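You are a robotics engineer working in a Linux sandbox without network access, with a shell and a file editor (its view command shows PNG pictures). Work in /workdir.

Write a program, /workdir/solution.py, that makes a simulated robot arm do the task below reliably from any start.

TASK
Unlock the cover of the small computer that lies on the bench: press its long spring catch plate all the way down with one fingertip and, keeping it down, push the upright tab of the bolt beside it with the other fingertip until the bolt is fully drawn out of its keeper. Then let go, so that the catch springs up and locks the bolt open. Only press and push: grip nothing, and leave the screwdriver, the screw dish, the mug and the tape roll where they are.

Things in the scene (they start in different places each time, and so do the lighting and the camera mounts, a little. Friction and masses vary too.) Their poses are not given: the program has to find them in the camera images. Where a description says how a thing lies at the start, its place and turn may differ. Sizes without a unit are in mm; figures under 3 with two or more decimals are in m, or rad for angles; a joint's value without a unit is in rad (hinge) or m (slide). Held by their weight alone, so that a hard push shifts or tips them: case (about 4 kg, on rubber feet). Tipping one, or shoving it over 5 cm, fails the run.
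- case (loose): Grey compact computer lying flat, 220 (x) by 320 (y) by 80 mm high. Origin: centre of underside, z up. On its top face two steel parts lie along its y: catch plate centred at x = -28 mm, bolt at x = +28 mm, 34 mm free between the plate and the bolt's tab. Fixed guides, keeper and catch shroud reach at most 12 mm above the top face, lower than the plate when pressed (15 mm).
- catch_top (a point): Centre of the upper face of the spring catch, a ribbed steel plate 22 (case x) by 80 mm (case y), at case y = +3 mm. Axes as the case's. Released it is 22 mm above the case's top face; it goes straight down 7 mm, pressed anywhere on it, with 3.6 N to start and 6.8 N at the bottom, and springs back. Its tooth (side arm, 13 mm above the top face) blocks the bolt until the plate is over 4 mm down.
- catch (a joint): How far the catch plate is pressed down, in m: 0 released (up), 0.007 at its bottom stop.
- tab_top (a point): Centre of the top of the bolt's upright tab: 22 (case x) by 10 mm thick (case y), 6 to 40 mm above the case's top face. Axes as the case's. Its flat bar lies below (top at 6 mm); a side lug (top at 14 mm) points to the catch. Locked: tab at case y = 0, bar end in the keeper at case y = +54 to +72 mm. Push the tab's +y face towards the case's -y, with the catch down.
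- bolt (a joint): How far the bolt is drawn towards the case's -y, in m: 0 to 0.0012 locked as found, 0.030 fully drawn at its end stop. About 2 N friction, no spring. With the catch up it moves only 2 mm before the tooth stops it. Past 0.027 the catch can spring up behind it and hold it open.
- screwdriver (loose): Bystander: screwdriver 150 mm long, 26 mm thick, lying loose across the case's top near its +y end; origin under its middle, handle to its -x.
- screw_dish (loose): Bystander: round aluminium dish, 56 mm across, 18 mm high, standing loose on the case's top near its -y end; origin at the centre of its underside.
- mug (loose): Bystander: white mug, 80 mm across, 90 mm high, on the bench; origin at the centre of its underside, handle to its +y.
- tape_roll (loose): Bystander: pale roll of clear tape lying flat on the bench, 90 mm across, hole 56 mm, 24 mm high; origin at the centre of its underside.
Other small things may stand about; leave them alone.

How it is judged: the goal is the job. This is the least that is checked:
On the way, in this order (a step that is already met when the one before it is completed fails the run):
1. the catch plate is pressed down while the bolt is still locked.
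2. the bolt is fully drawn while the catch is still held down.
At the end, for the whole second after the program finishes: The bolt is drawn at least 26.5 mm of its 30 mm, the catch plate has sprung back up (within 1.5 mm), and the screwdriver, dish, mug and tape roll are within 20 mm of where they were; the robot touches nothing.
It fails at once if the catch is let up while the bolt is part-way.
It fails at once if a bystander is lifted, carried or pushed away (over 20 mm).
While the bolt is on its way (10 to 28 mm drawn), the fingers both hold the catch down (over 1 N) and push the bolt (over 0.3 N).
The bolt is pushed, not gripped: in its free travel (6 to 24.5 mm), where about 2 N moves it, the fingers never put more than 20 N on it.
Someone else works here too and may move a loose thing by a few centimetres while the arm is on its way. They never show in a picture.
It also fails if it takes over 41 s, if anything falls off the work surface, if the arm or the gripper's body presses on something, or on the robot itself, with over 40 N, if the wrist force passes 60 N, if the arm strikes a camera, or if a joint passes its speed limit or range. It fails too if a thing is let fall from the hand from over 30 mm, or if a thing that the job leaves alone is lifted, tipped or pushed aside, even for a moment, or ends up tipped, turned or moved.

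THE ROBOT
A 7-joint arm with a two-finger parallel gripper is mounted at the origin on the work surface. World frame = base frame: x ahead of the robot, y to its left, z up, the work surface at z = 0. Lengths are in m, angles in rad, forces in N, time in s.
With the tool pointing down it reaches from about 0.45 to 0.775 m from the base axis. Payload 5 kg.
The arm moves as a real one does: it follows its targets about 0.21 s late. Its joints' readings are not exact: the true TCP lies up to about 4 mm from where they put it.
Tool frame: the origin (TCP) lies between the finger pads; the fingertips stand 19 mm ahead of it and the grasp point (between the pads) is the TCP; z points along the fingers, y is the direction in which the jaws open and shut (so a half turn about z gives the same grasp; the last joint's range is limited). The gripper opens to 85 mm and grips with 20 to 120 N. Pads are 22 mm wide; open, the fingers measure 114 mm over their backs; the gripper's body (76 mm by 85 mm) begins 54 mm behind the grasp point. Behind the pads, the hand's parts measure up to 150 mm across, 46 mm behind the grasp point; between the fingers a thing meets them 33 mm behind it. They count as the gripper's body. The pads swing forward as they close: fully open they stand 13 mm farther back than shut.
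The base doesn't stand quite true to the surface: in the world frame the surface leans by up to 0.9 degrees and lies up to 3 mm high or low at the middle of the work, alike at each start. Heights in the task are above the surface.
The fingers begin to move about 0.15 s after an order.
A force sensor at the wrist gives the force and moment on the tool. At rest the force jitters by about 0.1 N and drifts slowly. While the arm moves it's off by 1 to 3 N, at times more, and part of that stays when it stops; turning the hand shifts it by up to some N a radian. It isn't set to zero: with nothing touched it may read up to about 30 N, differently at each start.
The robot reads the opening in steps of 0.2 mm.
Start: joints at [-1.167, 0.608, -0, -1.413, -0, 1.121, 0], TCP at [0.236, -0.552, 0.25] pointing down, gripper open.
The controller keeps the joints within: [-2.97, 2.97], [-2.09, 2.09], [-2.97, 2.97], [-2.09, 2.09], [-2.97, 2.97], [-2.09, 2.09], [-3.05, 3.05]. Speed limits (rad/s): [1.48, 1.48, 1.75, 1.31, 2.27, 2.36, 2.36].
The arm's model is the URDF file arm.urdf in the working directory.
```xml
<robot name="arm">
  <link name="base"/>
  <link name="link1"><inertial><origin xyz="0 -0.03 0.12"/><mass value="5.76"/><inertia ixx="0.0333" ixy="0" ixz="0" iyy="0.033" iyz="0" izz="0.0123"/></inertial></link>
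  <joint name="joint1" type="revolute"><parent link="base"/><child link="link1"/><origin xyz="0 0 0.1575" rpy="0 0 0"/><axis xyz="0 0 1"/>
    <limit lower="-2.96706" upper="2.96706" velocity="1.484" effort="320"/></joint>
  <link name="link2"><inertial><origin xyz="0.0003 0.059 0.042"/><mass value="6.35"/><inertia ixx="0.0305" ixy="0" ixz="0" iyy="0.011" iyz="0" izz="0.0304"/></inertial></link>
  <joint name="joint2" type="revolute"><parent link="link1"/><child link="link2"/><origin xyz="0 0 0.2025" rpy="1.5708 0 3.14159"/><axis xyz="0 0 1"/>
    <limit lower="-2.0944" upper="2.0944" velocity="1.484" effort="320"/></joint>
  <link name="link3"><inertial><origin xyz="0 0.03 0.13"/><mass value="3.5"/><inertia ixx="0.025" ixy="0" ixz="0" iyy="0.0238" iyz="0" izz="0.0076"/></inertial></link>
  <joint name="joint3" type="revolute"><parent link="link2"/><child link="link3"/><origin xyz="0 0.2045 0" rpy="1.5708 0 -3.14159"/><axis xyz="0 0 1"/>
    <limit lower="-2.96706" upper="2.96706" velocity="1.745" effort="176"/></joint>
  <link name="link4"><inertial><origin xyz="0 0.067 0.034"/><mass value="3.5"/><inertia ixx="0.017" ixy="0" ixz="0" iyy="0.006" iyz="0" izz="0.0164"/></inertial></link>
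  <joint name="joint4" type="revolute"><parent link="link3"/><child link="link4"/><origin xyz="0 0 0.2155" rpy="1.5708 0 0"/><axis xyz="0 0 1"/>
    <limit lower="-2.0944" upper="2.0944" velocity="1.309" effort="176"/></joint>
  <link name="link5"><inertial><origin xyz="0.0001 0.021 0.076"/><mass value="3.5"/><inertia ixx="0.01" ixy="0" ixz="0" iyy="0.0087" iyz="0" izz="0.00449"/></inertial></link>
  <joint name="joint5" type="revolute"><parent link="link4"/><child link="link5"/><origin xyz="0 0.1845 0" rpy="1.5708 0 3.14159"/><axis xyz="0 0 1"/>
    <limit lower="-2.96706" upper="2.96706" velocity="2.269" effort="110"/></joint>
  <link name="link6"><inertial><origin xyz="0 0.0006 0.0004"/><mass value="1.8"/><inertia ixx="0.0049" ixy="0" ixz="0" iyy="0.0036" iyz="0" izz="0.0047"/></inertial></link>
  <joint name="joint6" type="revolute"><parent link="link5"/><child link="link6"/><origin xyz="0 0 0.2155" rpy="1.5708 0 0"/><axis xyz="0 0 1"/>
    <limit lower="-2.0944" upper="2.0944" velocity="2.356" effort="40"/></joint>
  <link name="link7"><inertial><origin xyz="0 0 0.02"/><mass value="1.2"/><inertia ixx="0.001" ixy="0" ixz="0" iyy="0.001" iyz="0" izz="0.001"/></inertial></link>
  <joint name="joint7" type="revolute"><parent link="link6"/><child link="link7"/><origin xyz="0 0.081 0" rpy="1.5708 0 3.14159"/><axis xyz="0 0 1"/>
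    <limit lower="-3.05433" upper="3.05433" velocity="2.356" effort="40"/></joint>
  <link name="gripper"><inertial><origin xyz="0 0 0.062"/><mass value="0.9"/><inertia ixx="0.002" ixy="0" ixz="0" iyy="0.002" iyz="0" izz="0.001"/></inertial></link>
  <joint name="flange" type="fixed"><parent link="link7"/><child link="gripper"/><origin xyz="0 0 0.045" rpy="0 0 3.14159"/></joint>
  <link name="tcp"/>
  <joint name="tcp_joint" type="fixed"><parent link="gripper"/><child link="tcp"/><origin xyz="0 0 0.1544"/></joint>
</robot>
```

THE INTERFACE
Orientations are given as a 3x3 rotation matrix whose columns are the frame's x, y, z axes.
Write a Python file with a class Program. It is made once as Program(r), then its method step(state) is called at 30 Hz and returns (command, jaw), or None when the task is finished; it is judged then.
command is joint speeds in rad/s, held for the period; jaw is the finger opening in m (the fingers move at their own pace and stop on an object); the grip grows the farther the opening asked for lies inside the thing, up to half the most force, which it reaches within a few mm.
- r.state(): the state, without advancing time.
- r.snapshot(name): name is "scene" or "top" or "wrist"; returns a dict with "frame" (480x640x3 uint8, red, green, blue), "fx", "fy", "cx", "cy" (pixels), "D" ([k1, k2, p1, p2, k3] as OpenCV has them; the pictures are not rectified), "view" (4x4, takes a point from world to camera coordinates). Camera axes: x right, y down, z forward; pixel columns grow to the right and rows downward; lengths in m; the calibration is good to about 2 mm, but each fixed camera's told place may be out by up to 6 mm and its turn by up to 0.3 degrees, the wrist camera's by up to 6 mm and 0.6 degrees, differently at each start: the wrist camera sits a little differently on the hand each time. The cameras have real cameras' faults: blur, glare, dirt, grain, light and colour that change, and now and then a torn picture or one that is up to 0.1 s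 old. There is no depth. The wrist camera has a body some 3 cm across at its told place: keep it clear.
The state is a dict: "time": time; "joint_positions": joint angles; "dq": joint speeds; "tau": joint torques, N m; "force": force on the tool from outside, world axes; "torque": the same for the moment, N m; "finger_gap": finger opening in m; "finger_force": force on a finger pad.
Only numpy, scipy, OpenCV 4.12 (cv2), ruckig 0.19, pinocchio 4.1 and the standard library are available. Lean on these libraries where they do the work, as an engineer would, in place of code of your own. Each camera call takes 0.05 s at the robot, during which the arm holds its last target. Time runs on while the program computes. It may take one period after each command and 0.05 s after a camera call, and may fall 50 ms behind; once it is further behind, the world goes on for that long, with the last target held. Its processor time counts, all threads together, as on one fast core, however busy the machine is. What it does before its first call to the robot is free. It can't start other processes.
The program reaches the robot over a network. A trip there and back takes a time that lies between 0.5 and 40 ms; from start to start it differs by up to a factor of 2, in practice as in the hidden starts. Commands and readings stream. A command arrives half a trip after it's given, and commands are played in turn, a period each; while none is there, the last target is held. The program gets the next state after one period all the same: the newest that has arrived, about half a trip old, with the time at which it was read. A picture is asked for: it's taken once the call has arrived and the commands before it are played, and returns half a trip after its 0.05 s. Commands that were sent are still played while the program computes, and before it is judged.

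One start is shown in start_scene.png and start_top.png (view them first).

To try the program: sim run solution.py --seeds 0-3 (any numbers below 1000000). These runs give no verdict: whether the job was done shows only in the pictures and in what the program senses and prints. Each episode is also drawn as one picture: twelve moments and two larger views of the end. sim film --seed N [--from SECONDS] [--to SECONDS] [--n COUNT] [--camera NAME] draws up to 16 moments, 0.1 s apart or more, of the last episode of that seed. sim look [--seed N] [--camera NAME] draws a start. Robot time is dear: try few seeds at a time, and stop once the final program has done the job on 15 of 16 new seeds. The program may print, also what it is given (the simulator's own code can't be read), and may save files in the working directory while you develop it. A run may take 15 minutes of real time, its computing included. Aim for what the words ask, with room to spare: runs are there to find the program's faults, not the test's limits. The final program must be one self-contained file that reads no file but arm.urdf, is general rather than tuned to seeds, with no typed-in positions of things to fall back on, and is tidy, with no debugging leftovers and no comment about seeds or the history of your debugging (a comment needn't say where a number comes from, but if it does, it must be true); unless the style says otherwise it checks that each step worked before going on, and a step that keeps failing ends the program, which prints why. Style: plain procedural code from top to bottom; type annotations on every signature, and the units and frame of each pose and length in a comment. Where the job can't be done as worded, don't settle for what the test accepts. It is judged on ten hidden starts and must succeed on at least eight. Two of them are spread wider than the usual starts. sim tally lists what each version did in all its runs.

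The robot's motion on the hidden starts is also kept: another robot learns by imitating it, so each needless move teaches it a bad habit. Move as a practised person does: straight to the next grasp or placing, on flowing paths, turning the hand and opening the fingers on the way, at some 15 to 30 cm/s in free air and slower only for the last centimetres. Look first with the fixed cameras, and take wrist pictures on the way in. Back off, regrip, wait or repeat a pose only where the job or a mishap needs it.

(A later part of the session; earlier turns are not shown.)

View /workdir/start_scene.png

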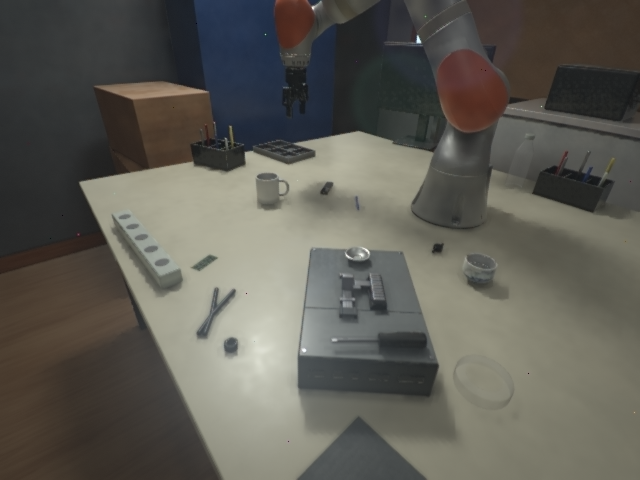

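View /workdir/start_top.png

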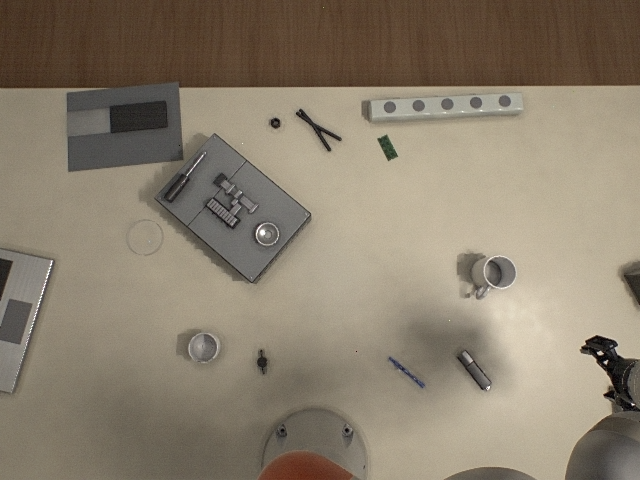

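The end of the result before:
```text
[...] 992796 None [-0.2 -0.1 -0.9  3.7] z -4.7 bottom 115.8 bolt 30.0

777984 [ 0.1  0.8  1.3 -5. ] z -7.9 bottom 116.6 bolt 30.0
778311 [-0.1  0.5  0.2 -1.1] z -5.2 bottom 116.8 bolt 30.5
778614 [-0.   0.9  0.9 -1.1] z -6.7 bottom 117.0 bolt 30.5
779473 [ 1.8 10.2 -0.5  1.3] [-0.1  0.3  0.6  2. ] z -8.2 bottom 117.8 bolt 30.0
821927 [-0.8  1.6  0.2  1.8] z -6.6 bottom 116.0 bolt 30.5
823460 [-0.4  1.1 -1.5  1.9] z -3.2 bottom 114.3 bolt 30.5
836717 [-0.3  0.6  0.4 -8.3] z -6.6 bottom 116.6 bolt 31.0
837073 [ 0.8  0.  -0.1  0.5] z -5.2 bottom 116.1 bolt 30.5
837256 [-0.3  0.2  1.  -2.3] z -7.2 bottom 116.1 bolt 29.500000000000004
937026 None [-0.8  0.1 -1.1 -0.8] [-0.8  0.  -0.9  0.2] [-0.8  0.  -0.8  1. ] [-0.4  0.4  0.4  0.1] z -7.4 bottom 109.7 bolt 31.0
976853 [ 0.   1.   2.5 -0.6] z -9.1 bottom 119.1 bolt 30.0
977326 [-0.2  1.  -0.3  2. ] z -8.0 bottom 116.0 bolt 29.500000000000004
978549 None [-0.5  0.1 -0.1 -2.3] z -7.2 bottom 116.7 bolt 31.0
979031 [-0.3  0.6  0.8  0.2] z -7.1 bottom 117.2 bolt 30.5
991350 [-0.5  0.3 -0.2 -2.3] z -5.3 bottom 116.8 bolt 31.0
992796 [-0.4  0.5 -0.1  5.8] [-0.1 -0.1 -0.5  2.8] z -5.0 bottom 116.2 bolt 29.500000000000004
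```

```bash
cd /workdir; awk 'length>100{print FILENAME": "FNR": "length}' solution.py; sed -n '/the job, step by step/,$p' solution.py
```

```text
# ---------------------------------------------------------------- the job, step by step


def calibrate_wrist_camera(arm: Arm) -> None:
    """Correct the wrist camera's told place by where the open pads show in its picture."""
    for _ in range(TRIES):
        picture = develop(arm.robot.snapshot("wrist"))
        picture.view = picture.view @ tool_frame(arm.joints)    # the tool frame is the world here
        pads = refine(picture, np.zeros(6), PADS, (12, 5, 2), (0.01, 0.01, 0.01, 0, 0, 0))
        if agreement(picture, pads, PADS) > 0.5 and np.linalg.norm(pads) < 0.012:
            arm.mount_fix = picture.view[:3, :3] @ pads[:3]
            arm.last_row = project(picture, pads, FINGER_REACH)[1]
            return
    raise Failure("the wrist camera does not show the finger pads")


def find_case(arm: Arm) -> np.ndarray:
    """The case's world pose, to about 1 cm, from the top camera."""
    middle = np.array([0.56, 0, 0, 0, 0, 0])    # m, world frame: of the area searched
    reach = (0.26, 0.45)                        # m, world x and y: that area's half size
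    for _ in range(TRIES):
        picture = develop(arm.robot.snapshot("top"))
        matches = search(picture, middle, reach, np.radians(np.arange(-180, 180, 6)), 3 * MM)
        poses = [refine(picture, match, CASE, (4, 2), (0.02, 0.02, 0, 0, 0, 0.1))
                 for match in matches[:6]]
        scores = [agreement(picture, pose, CASE) for pose in poses]
        if max(scores) > 0.4:
            return poses[np.argmax(scores)]
    raise Failure("the top camera does not show the case")


def wrist_picture(arm: Arm) -> Picture:
    """A wrist picture with its view corrected and the hand's rows left out."""
    picture = develop(arm.robot.snapshot("wrist"))
    picture.view[:3, 3] += arm.mount_fix
    picture.last_row = arm.last_row
    return picture


def fit_case(picture: Picture, guess: np.ndarray, model: np.ndarray) -> np.ndarray | None:
    """The case's world pose in a wrist picture, from a close guess; None if it does not fit."""
    level = refine(picture, guess, model, (6, 3), (0.02, 0.02, 0.02, 0, 0, 0.1))
    pose = refine(picture, level, model, (2, 1.5), (0.02, 0.02, 0.02, 0.01, 0.01, 0.1))
    on_bench = abs(pose[2]) < 0.03 and np.hypot(pose[3], pose[4]) < 0.05
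    return pose if on_bench and agreement(picture, pose, model) > 0.45 else None


def sight_case(arm: Arm, guess: np.ndarray) -> np.ndarray | None:
    """The case's world pose from the wrist camera, even if it has been moved; None if unseen."""
    picture = wrist_picture(arm)
    matches = search(picture, guess, (0.08, 0.08), np.radians(np.arange(-24, 25, 4)), 2 * MM)
    for match in matches[:2]:
        if (pose := fit_case(picture, match, CASE)) is not None:
            # The fitted tilt is too rough to use: level the pose about the mechanism.
            pivot = CASE_TOP + 0.015        # m, case z
            return np.r_[on_case(pose, 0, pivot) - (0, 0, pivot), 0, 0, pose[5]]
    return None


def approach(arm: Arm, case: np.ndarray) -> Steps:
    """Swing over the catch and start down, until two wrist pictures agree on where it is.

    Takes the case's rough world pose and returns its exact one, with the hand still moving.
    """
    x, y, z, yaw = arm.hand     # m and rad, world frame
    # The swing is planned in radius (m), bearing and yaw (rad) about the base axis.
    swing = planner([np.hypot(x, y), np.arctan2(y, x), yaw], [0.15, 0.48, 1.3], [0.5, 1.0, 3.0])
    drop = planner([z], [0.12], [0.4])
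    goal = aim(case, case[5] - np.pi / 2, 2.75)     # the camera sees most from the -y side
    sightings = []      # m, world frame: where the wrist pictures put the case
    looks, blind_looks, next_look, confirmed = 0, 0, 0.0, False
    while True:
        # m, world frame; after two blind looks in a row, higher up for a wider view
        hover = on_case(case, START_Y, HOVER_Z + (0.10 if blind_looks >= 2 else 0))
        to_go = np.linalg.norm(hover[:2] - arm.hand[:2])            # m, level, for the target
        astray = np.linalg.norm(hover[:2] - tcp(arm)[:2])           # m, level, for the hand
        lined_up = to_go < 2 * MM and astray < 6 * MM and abs(goal[2] - arm.hand[3]) < 0.02
        if confirmed and lined_up:
            return case
        # The first sighting is made on the way in, the one that confirms it as late as may be.
        due = lined_up and abs(arm.hand[2] - hover[2]) < 0.025 if sightings else astray < 0.05
        if due and arm.state["time"] >= next_look:
            if looks == 3 * TRIES:
                raise Failure("the wrist camera gives no steady sight of the mechanism")
            looks, next_look = looks + 1, arm.state["time"] + 0.3
            seen = sight_case(arm, case)        # m and rad, world frame
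            blind_looks = blind_looks + 1 if seen is None else 0
            if seen is not None:
                alike = [old for old in sightings if np.linalg.norm(seen[:3] - old) < 4 * MM]
                confirmed = bool(alike)
                sightings.append(seen[:3])
                # A stale picture on the way down puts the case too low, so trust the higher.
                height = max(pose[2] for pose in [seen, *(alike or [case])])    # m, world z
                case = np.r_[seen[:2], height, seen[3:]]
                goal = aim(case, goal[2], 2.93)
        if to_go < 0.10:
            z = hover[2]
        radius, bearing, yaw = advance(swing, goal)
        note_idle_load(arm)
        yield from send(arm, np.r_[radius * np.cos(bearing), radius * np.sin(bearing),
                                   advance(drop, [z]), yaw])


def press_catch(arm: Arm, case: np.ndarray) -> Steps:
    """Go down, ever slower, until the plate is on its bottom stop; case is its world pose."""
    creep = 2 * MM                                  # m/s, at which the stop is met
    spot = on_case(case, START_Y, TOUCH_Z)          # m, world frame: where the plate should be met
    met = tcp(arm)[2]                               # m, world z: the last height without contact
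    while (force := load(arm)[2]) < BOTTOM_FORCE:
        height = tcp(arm)[2]
        if height < spot[2] - CATCH_STROKE - 6 * MM:
            raise Miss("the fingertip did not find the catch plate")
        if force < TOUCH_FORCE:
            met = height
            if height > spot[2] + 4 * MM:
                note_idle_load(arm)
        top = max(met, spot[2]) if force >= TOUCH_FORCE and height < spot[2] + 6 * MM else spot[2]
        left = arm.hand[2] - (top - CATCH_STROKE)   # m, of the target's way to the stop
        speed = min(np.clip(4.5 * left, creep, 0.12), -arm.velocity[2] + 0.4 * DT)
        yield from send(arm, arm.hand + DT * np.r_[6 * (spot[:2] - arm.hand[:2]), -speed, 0])
    if abs(tcp(arm)[2] - (spot[2] - CATCH_STROKE)) > 5 * MM or met - tcp(arm)[2] < 4 * MM:
        raise Miss("the fingers met something other than the catch plate's spring")
    # The target leads the hand: take half of that lead back, or the force goes on rising.
    yield from send(arm, arm.hand + (0, 0, creep * LAG / 2, 0))


def draw_bolt(arm: Arm, case: np.ndarray) -> Steps:
    """Slide along the plate, keeping it down, until the bolt is at its end stop.

    case is the case's world pose.
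    """
    axis = case_y_axis(case)
    end = on_case(case, TAB_Y - BOLT_STROKE, TOUCH_Z - CATCH_STROKE)    # m, world frame
    speed = 0.0         # m/s, along the case's -y
    pushes = deque([0.0] * 2, maxlen=2)     # N, on the tab: the last two readings
    while True:
        contact = load(arm)
        # The moment about the vertical tells the push on the tab from the drag on the plate.
        pushes.append((contact[:3] @ axis + contact[5] / HALF_SPAN) / 2)
        left = (tcp(arm) - end) @ axis              # m, of the hand's way to the end stop
        if min(pushes) > STOP_FORCE and left < 4 * MM:
            return
        if left < -8 * MM:
            raise Miss("the fingertip passed the bolt's tab without meeting the end stop")
        if min(pushes) > JAM_FORCE:
            if left > BOLT_STROKE - 5 * MM:
                raise Miss("the bolt is blocked in its locked place")
            yield from send(arm, arm.hand - np.r_[axis * ((arm.hand[:3] - tcp(arm)) @ axis), 0])
            raise Failure("the bolt is stuck part-way, so the catch is kept down")
        slowing = np.clip(8 * ((arm.hand[:3] - end) @ axis), 5 * MM, 30 * MM)     # m/s
        speed = min(speed + 0.12 * DT, slowing)
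        rise = np.clip(0.15 * MM * (contact[2] - HOLD_FORCE), -MM, 0.6 * MM)      # m/s
        yield from send(arm, arm.hand + DT * np.r_[-speed * axis + (0, 0, rise), 0])


def lift_off(arm: Arm, case: np.ndarray) -> Steps:
    """Ease off the tab and rise clear of a case at this world pose.

    Returns how far up (m) the plate's spring followed the fingertip.
    """
    axis, start, bottom = case_y_axis(case), arm.hand, tcp(arm)[2]      # m, world frame
    rise = max(on_case(case, 0, CLEAR_Z)[2] - start[2], 0.02)           # m
    back, up = planner([0.0], [0.04], [1.0]), planner([0.0], [0.15], [0.25])
    followed, lifted = 0.0, 0.0     # m, above the bottom
    while lifted < rise - 0.1 * MM:
        above = tcp(arm)[2] - bottom
        if load(arm)[2] > TOUCH_FORCE and above < 2 * CATCH_STROKE:
            followed = above
        eased = advance(back, [6 * MM])[0]
        lifted = advance(up, [rise if eased > 2 * MM else 0.0])[0]
        yield from send(arm, start + np.r_[eased * axis + (0, 0, lifted), 0])
    for _ in range(round(LAG / DT)):
        yield from send(arm, arm.hand)
    return followed


def measure_bolt(arm: Arm, case: np.ndarray) -> float:
    """How far the wrist camera shows the bolt drawn (m); case is the case's world pose."""
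    places = np.arange(-2, 34, 0.5) * MM
    for _ in range(TRIES):
        picture = wrist_picture(arm)
        if (pose := fit_case(picture, case, BODY)) is not None:
            scores = [agreement(picture, pose, bolt_model(drawn)) for drawn in places]
            if max(scores) > 0.3:
                return float(places[np.argmax(scores)])
    raise Failure("the wrist camera does not show whether the bolt stayed drawn")


def unlock(arm: Arm) -> Steps:
    """The whole job."""
    case = find_case(arm)       # m and rad, world frame
    calibrate_wrist_camera(arm)
    for _ in range(TRIES):
        case = yield from approach(arm, case)
        try:
            yield from press_catch(arm, case)
            yield from draw_bolt(arm, case)
            break
        except Miss as miss:
            print(f"Missed: {miss}.")
            yield from lift_off(arm, case)
    else:
        raise Failure(f"{TRIES} attempts at the catch and the bolt all missed")
    followed = yield from lift_off(arm, case)
    if followed < CATCH_STROKE / 2:
        raise Failure("the catch was not felt to spring back up")
    drawn = measure_bolt(arm, case)
    if drawn < 0.027:
        raise Failure(f"the bolt shows drawn only about {drawn / MM:.0f} mm")
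    print(f"Unlocked: the bolt shows drawn about {drawn / MM:.0f} mm and the catch is back up.")


class Program:
    """Plays the job one control period at a time."""

    def __init__(self, robot: Any) -> None:
        state = robot.state()
        joints = np.array(state["joint_positions"])
        frame = tool_frame(joints)
        hand = np.r_[frame[:3, 3], np.arctan2(frame[1, 0], frame[0, 0])]    # m, rad, world frame
        self.arm = Arm(robot, state, joints, hand, np.zeros(4), np.zeros(3), 0.0)
        self.steps = unlock(self.arm)

    def step(self, state: dict[str, Any]) -> Command | None:
        self.arm.state = state
        try:
            return next(self.steps, None)
        except Failure as failure:
            print(f"Stopped: {failure}.")
            return None
```

```bash
cd /workdir; sim run solution.py --seeds 2000-2007 | grep -v printed:
```

```text
seed 2000: ran (11.27 s, 0.37 s of it while the program computed)
  peaks (forces smoothed over 0.04 s; joint_speed as a share of its limit): {'wrist_N': 20.07, 'joint_speed': 0.32}
    Unlocked: the bolt shows drawn about 30 mm and the catch is back up.
seed 2001: ran (11.18 s, 0.38 s of it while the program computed)
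  peaks (forces smoothed over 0.04 s; joint_speed as a share of its limit): {'wrist_N': 23.88, 'joint_speed': 0.32}
    Unlocked: the bolt shows drawn about 30 mm and the catch is back up.
seed 2002: ran (11.79 s, 0.34 s of it while the program computed)
  peaks (forces smoothed over 0.04 s; joint_speed as a share of its limit): {'wrist_N': 20.28, 'joint_speed': 0.32}
    Unlocked: the bolt shows drawn about 30 mm and the catch is back up.
seed 2003: ran (11.02 s, 0.33 s of it while the program computed)
  peaks (forces smoothed over 0.04 s; joint_speed as a share of its limit): {'wrist_N': 22.7, 'joint_speed': 0.32}
    Unlocked: the bolt shows drawn about 30 mm and the catch is back up.
seed 2004: ran (11.17 s, 0.34 s of it while the program computed)
  peaks (forces smoothed over 0.04 s; joint_speed as a share of its limit): {'wrist_N': 21.73, 'joint_speed': 0.32}
    Unlocked: the bolt shows drawn about 30 mm and the catch is back up.
seed 2005: ran (10.98 s, 0.35 s of it while the program computed)
  peaks (forces smoothed over 0.04 s; joint_speed as a share of its limit): {'wrist_N': 25.8, 'joint_speed': 0.32}
    Unlocked: the bolt shows drawn about 30 mm and the catch is back up.
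seed 2006: ran (10.95 s, 0.35 s of it while the program computed)
  peaks (forces smoothed over 0.04 s; joint_speed as a share of its limit): {'wrist_N': 21.54, 'joint_speed': 0.32}
    Unlocked: the bolt shows drawn about 30 mm and the catch is back up.
seed 2007: ran (11.22 s, 0.33 s of it while the program computed)
  peaks (forces smoothed over 0.04 s; joint_speed as a share of its limit): {'wrist_N': 22.56, 'joint_speed': 0.32}
    Unlocked: the bolt shows drawn about 30 mm and the catch is back up.
seed 2000 drawn, picture: /workdir/pics/film_32_2000.png
seed 2001 drawn, picture: /workdir/pics/film_32_2001.png
seed 2002 drawn, picture: /workdir/pics/film_32_2002.png
seed 2003 drawn, picture: /workdir/pics/film_32_2003.png
seed 2004 drawn, picture: /workdir/pics/film_32_2004.png
seed 2005 drawn, picture: /workdir/pics/film_32_2005.png
seed 2006 drawn, picture: /workdir/pics/film_32_2006.png
seed 2007 drawn, picture: /workdir/pics/film_32_2007.png
8 run
```

```bash
cd /workdir; sim run solution.py --seeds 2008-2015 | grep -v -e printed: -e drawn,; python3 -c "
import cv2,glob,numpy as np
I=[cv2.imread(glob.glob(f'pics/film_*_{s}.png')[0]) for s in range(2000,2016)]
J=[cv2.resize(i[705:1025,140:460],(480,480),interpolation=cv2.INTER_CUBIC) for i in I]
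J=[np.clip(255*(j/np.percentile(j,99.5))**.8,0,255).astype(np.uint8) for j in J]
cv2.imwrite('m.png',np.vstack([np.hstack(J[k:k+4]) for k in range(0,16,4)]))
K=[np.vstack([i[0:225,0:300],i[450:675,900:1200]]) for i in I]
cv2.imwrite('m2.png',np.vstack([np.hstack(K[k:k+6]+[K[0]*0]*(6-len(K[k:k+6]))) for k in range(0,16,6)]))
"; sim tally
```

View /workdir/m.png

View /workdir/m2.png

```text
seed 2008: ran (11.34 s, 0.33 s of it while the program computed)
  peaks (forces smoothed over 0.04 s; joint_speed as a share of its limit): {'wrist_N': 20.08, 'joint_speed': 0.32}
    Unlocked: the bolt shows drawn about 30 mm and the catch is back up.
seed 2009: ran (11.12 s, 0.33 s of it while the program computed)
  peaks (forces smoothed over 0.04 s; joint_speed as a share of its limit): {'wrist_N': 21.58, 'joint_speed': 0.32}
    Unlocked: the bolt shows drawn about 30 mm and the catch is back up.
seed 2010: ran (10.23 s, 0.33 s of it while the program computed)
  peaks (forces smoothed over 0.04 s; joint_speed as a share of its limit): {'wrist_N': 21.16, 'joint_speed': 0.34}
    Unlocked: the bolt shows drawn about 30 mm and the catch is back up.
seed 2011: ran (11.12 s, 0.33 s of it while the program computed)
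  peaks (forces smoothed over 0.04 s; joint_speed as a share of its limit): {'wrist_N': 20.06, 'joint_speed': 0.32}
    Unlocked: the bolt shows drawn about 30 mm and the catch is back up.
seed 2012: ran (10.37 s, 0.33 s of it while the program computed)
  peaks (forces smoothed over 0.04 s; joint_speed as a share of its limit): {'wrist_N': 18.55, 'joint_speed': 0.46}
    Unlocked: the bolt shows drawn about 30 mm and the catch is back up.
seed 2013: ran (10.47 s, 0.35 s of it while the program computed)
  peaks (forces smoothed over 0.04 s; joint_speed as a share of its limit): {'wrist_N': 22.11, 'joint_speed': 0.32}
    Unlocked: the bolt shows drawn about 30 mm and the catch is back up.
seed 2014: ran (10.76 s, 0.33 s of it while the program computed)
  peaks (forces smoothed over 0.04 s; joint_speed as a share of its limit): {'wrist_N': 19.98, 'joint_speed': 0.32}
    Unlocked: the bolt shows drawn about 30 mm and the catch is back up.
seed 2015: ran (11.2 s, 0.34 s of it while the program computed)
  peaks (forces smoothed over 0.04 s; joint_speed as a share of its limit): {'wrist_N': 25.22, 'joint_speed': 0.32}
    Unlocked: the bolt shows drawn about 31 mm and the catch is back up.
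8 run
version 1, dev/p0.py: 2 runs, on seeds 0-1; peak wrist force 0 N, highest fall 0 mm, largest shift of a thing to be left alone 0 mm
version 2, dev/p1.py: 4 runs, on seeds 0-3; peak wrist force 4 N, highest fall 0 mm, largest shift of a thing to be left alone 0 mm
version 3, dev/run.py: 2 runs, on seeds 0-1; peak wrist force 28 N, highest fall 0 mm, largest shift of a thing to be left alone 0 mm
version 4, dev/run.py: 4 runs, on seeds 2-5; peak wrist force 24 N, highest fall 0 mm, largest shift of a thing to be left alone 0 mm
version 5, dev/run.py: 2 runs, on seeds 6-7; peak wrist force 25 N, highest fall 0 mm, largest shift of a thing to be left alone 0 mm
version 6, dev/run.py: 3 runs, on seeds 8-10; peak wrist force 24 N, highest fall 0 mm, largest shift of a thing to be left alone 0 mm
version 7, dev/run.py: 1 runs, on seeds 11; peak wrist force 21 N, highest fall 0 mm, largest shift of a thing to be left alone 0 mm
version 8, dev/run.py: 6 runs, on seeds 100-105; peak wrist force 29 N, highest fall 0 mm, largest shift of a thing to be left alone 0 mm
version 9, solution.py as it stands: 16 runs, on seeds 2000-2015; peak wrist force 26 N, highest fall 0 mm, largest shift of a thing to be left alone 0 mm
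```

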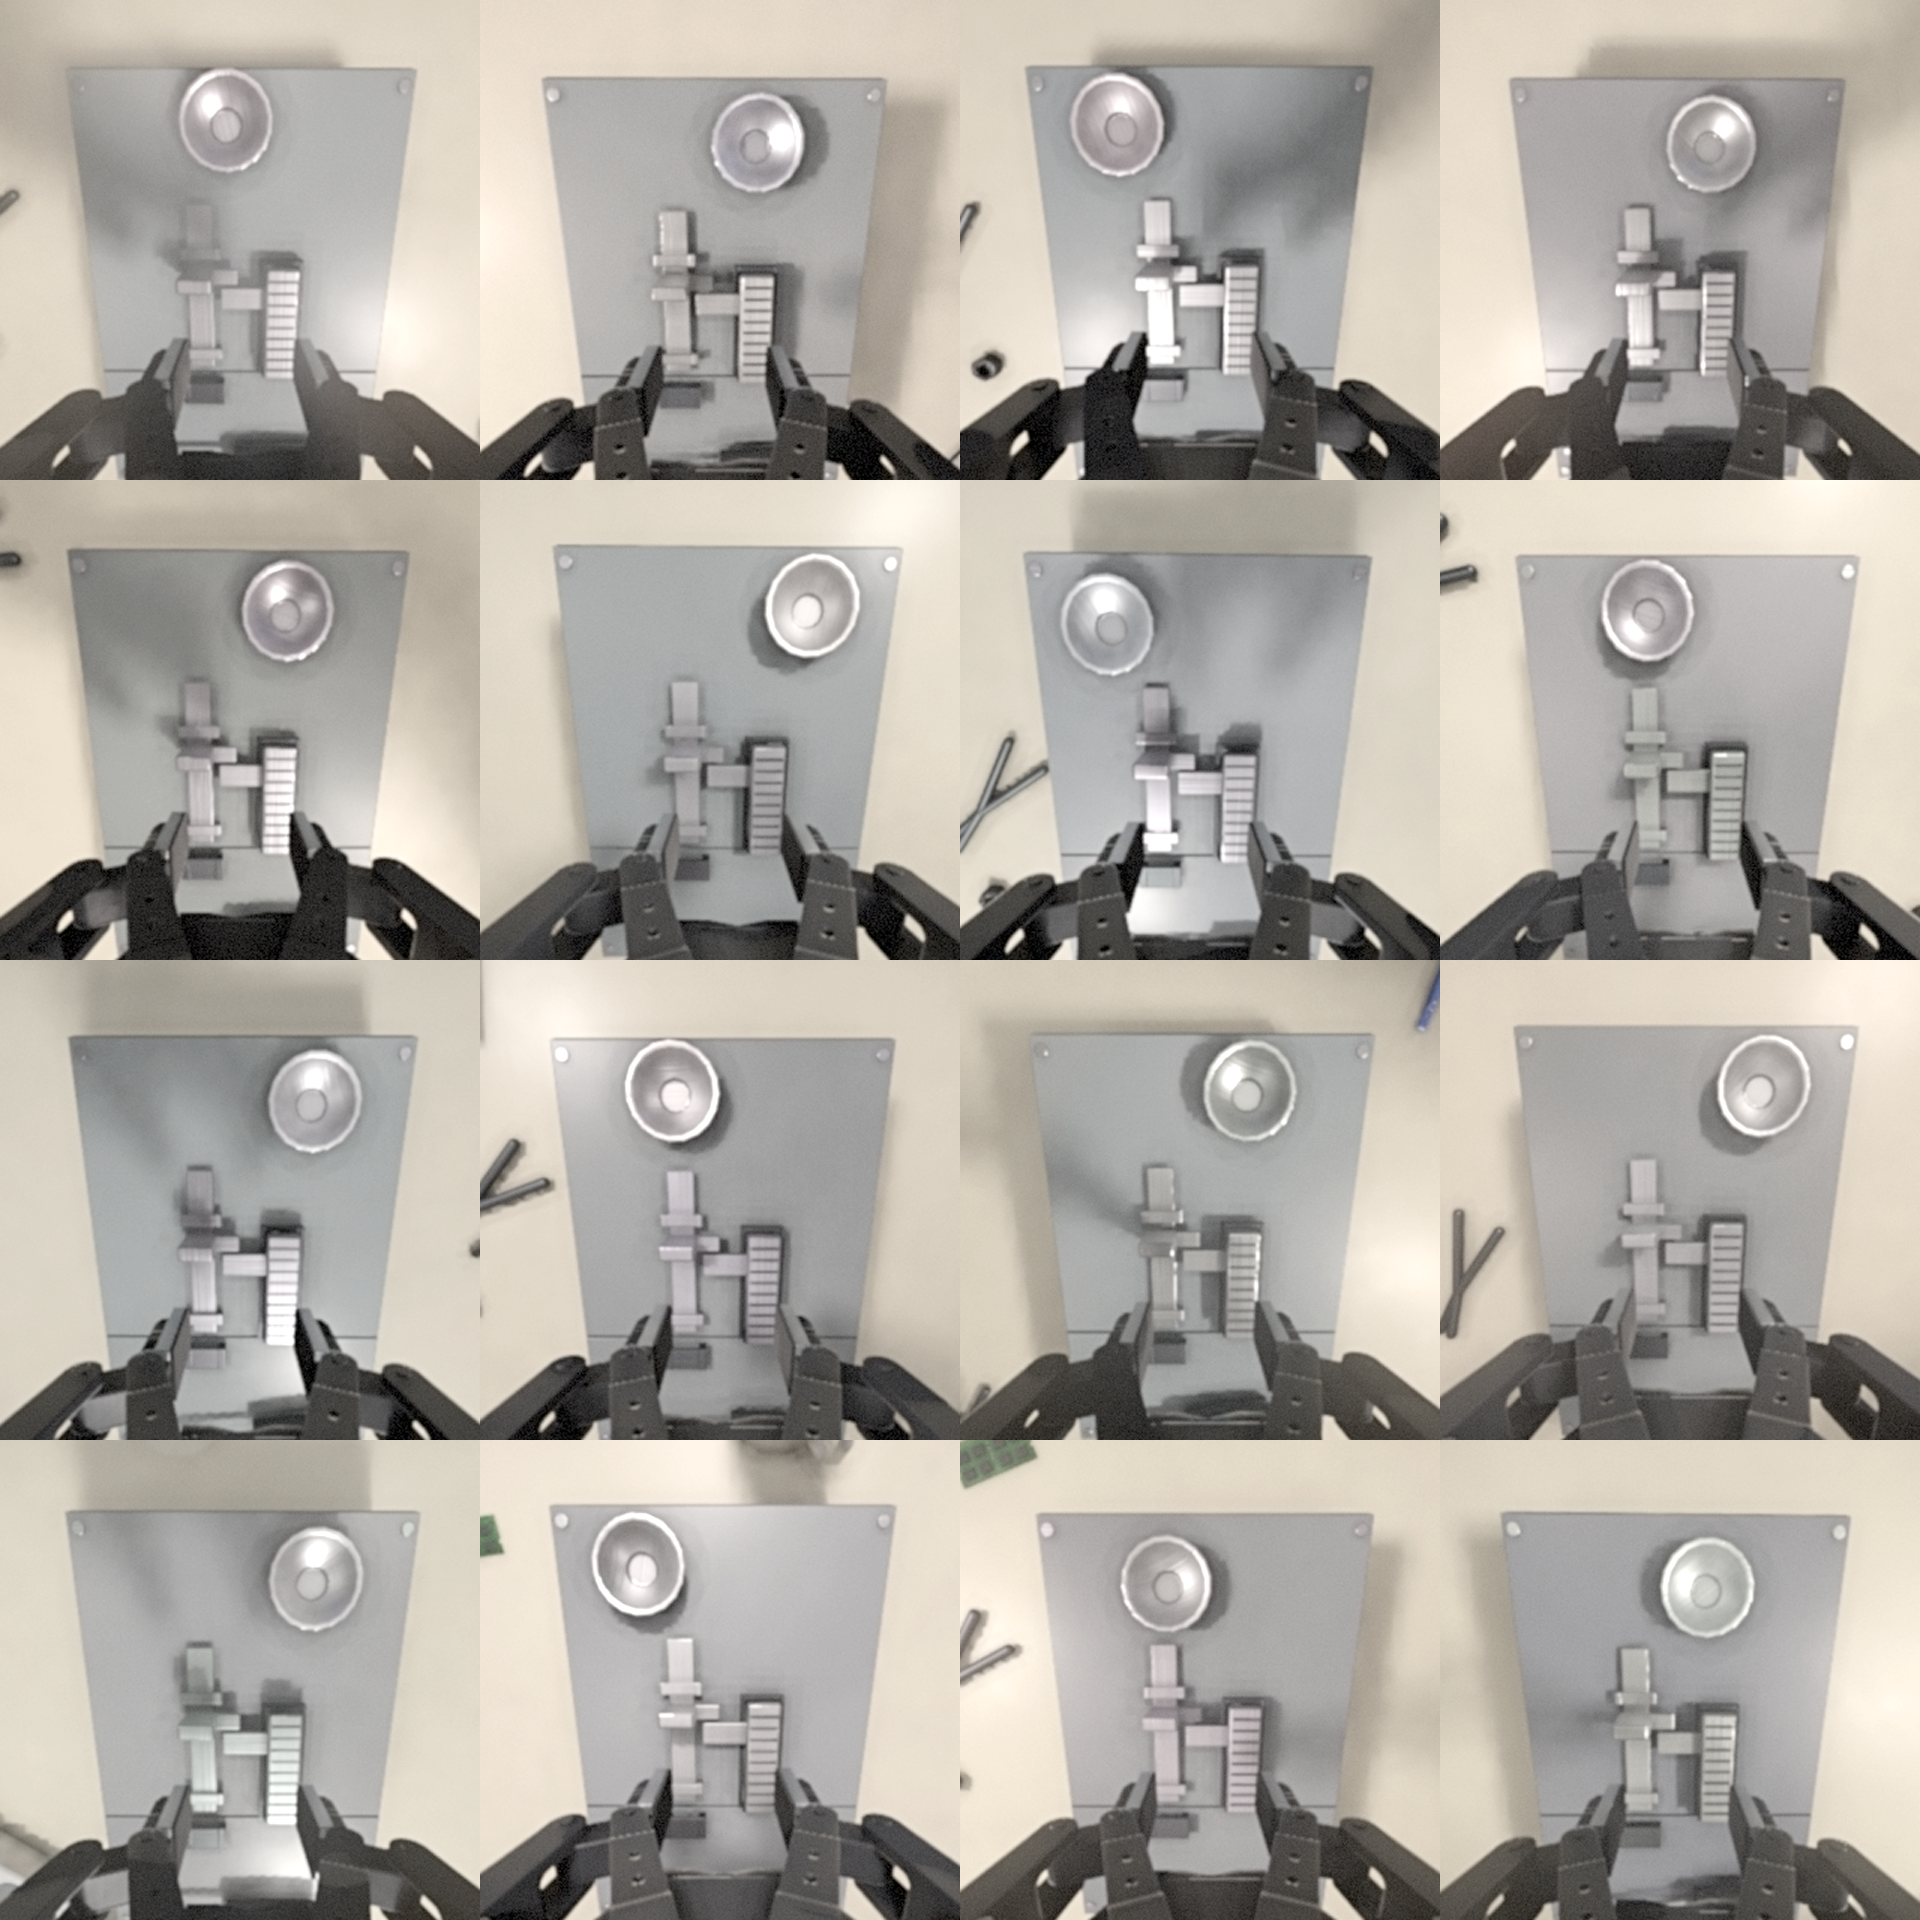

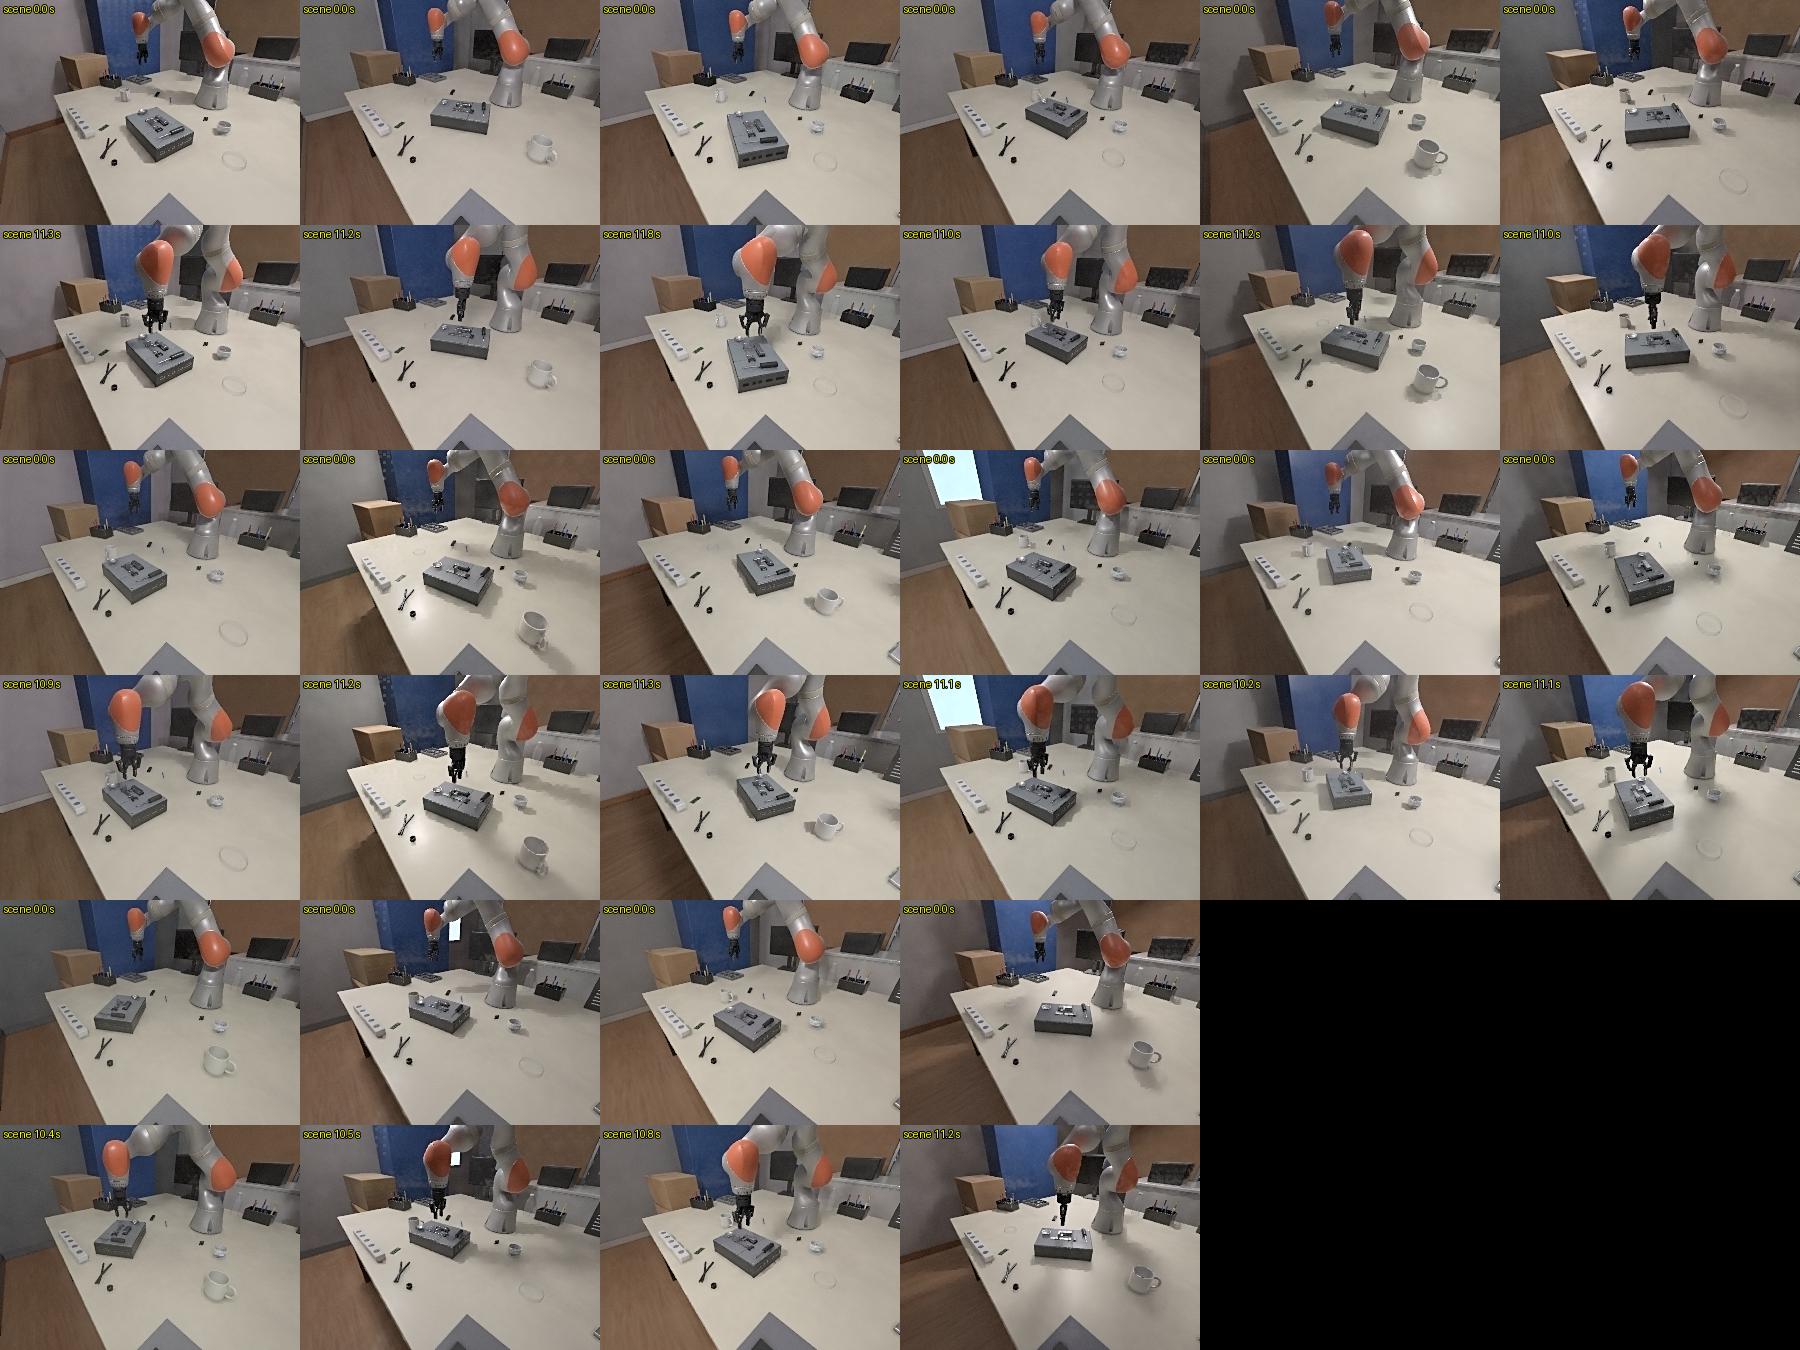

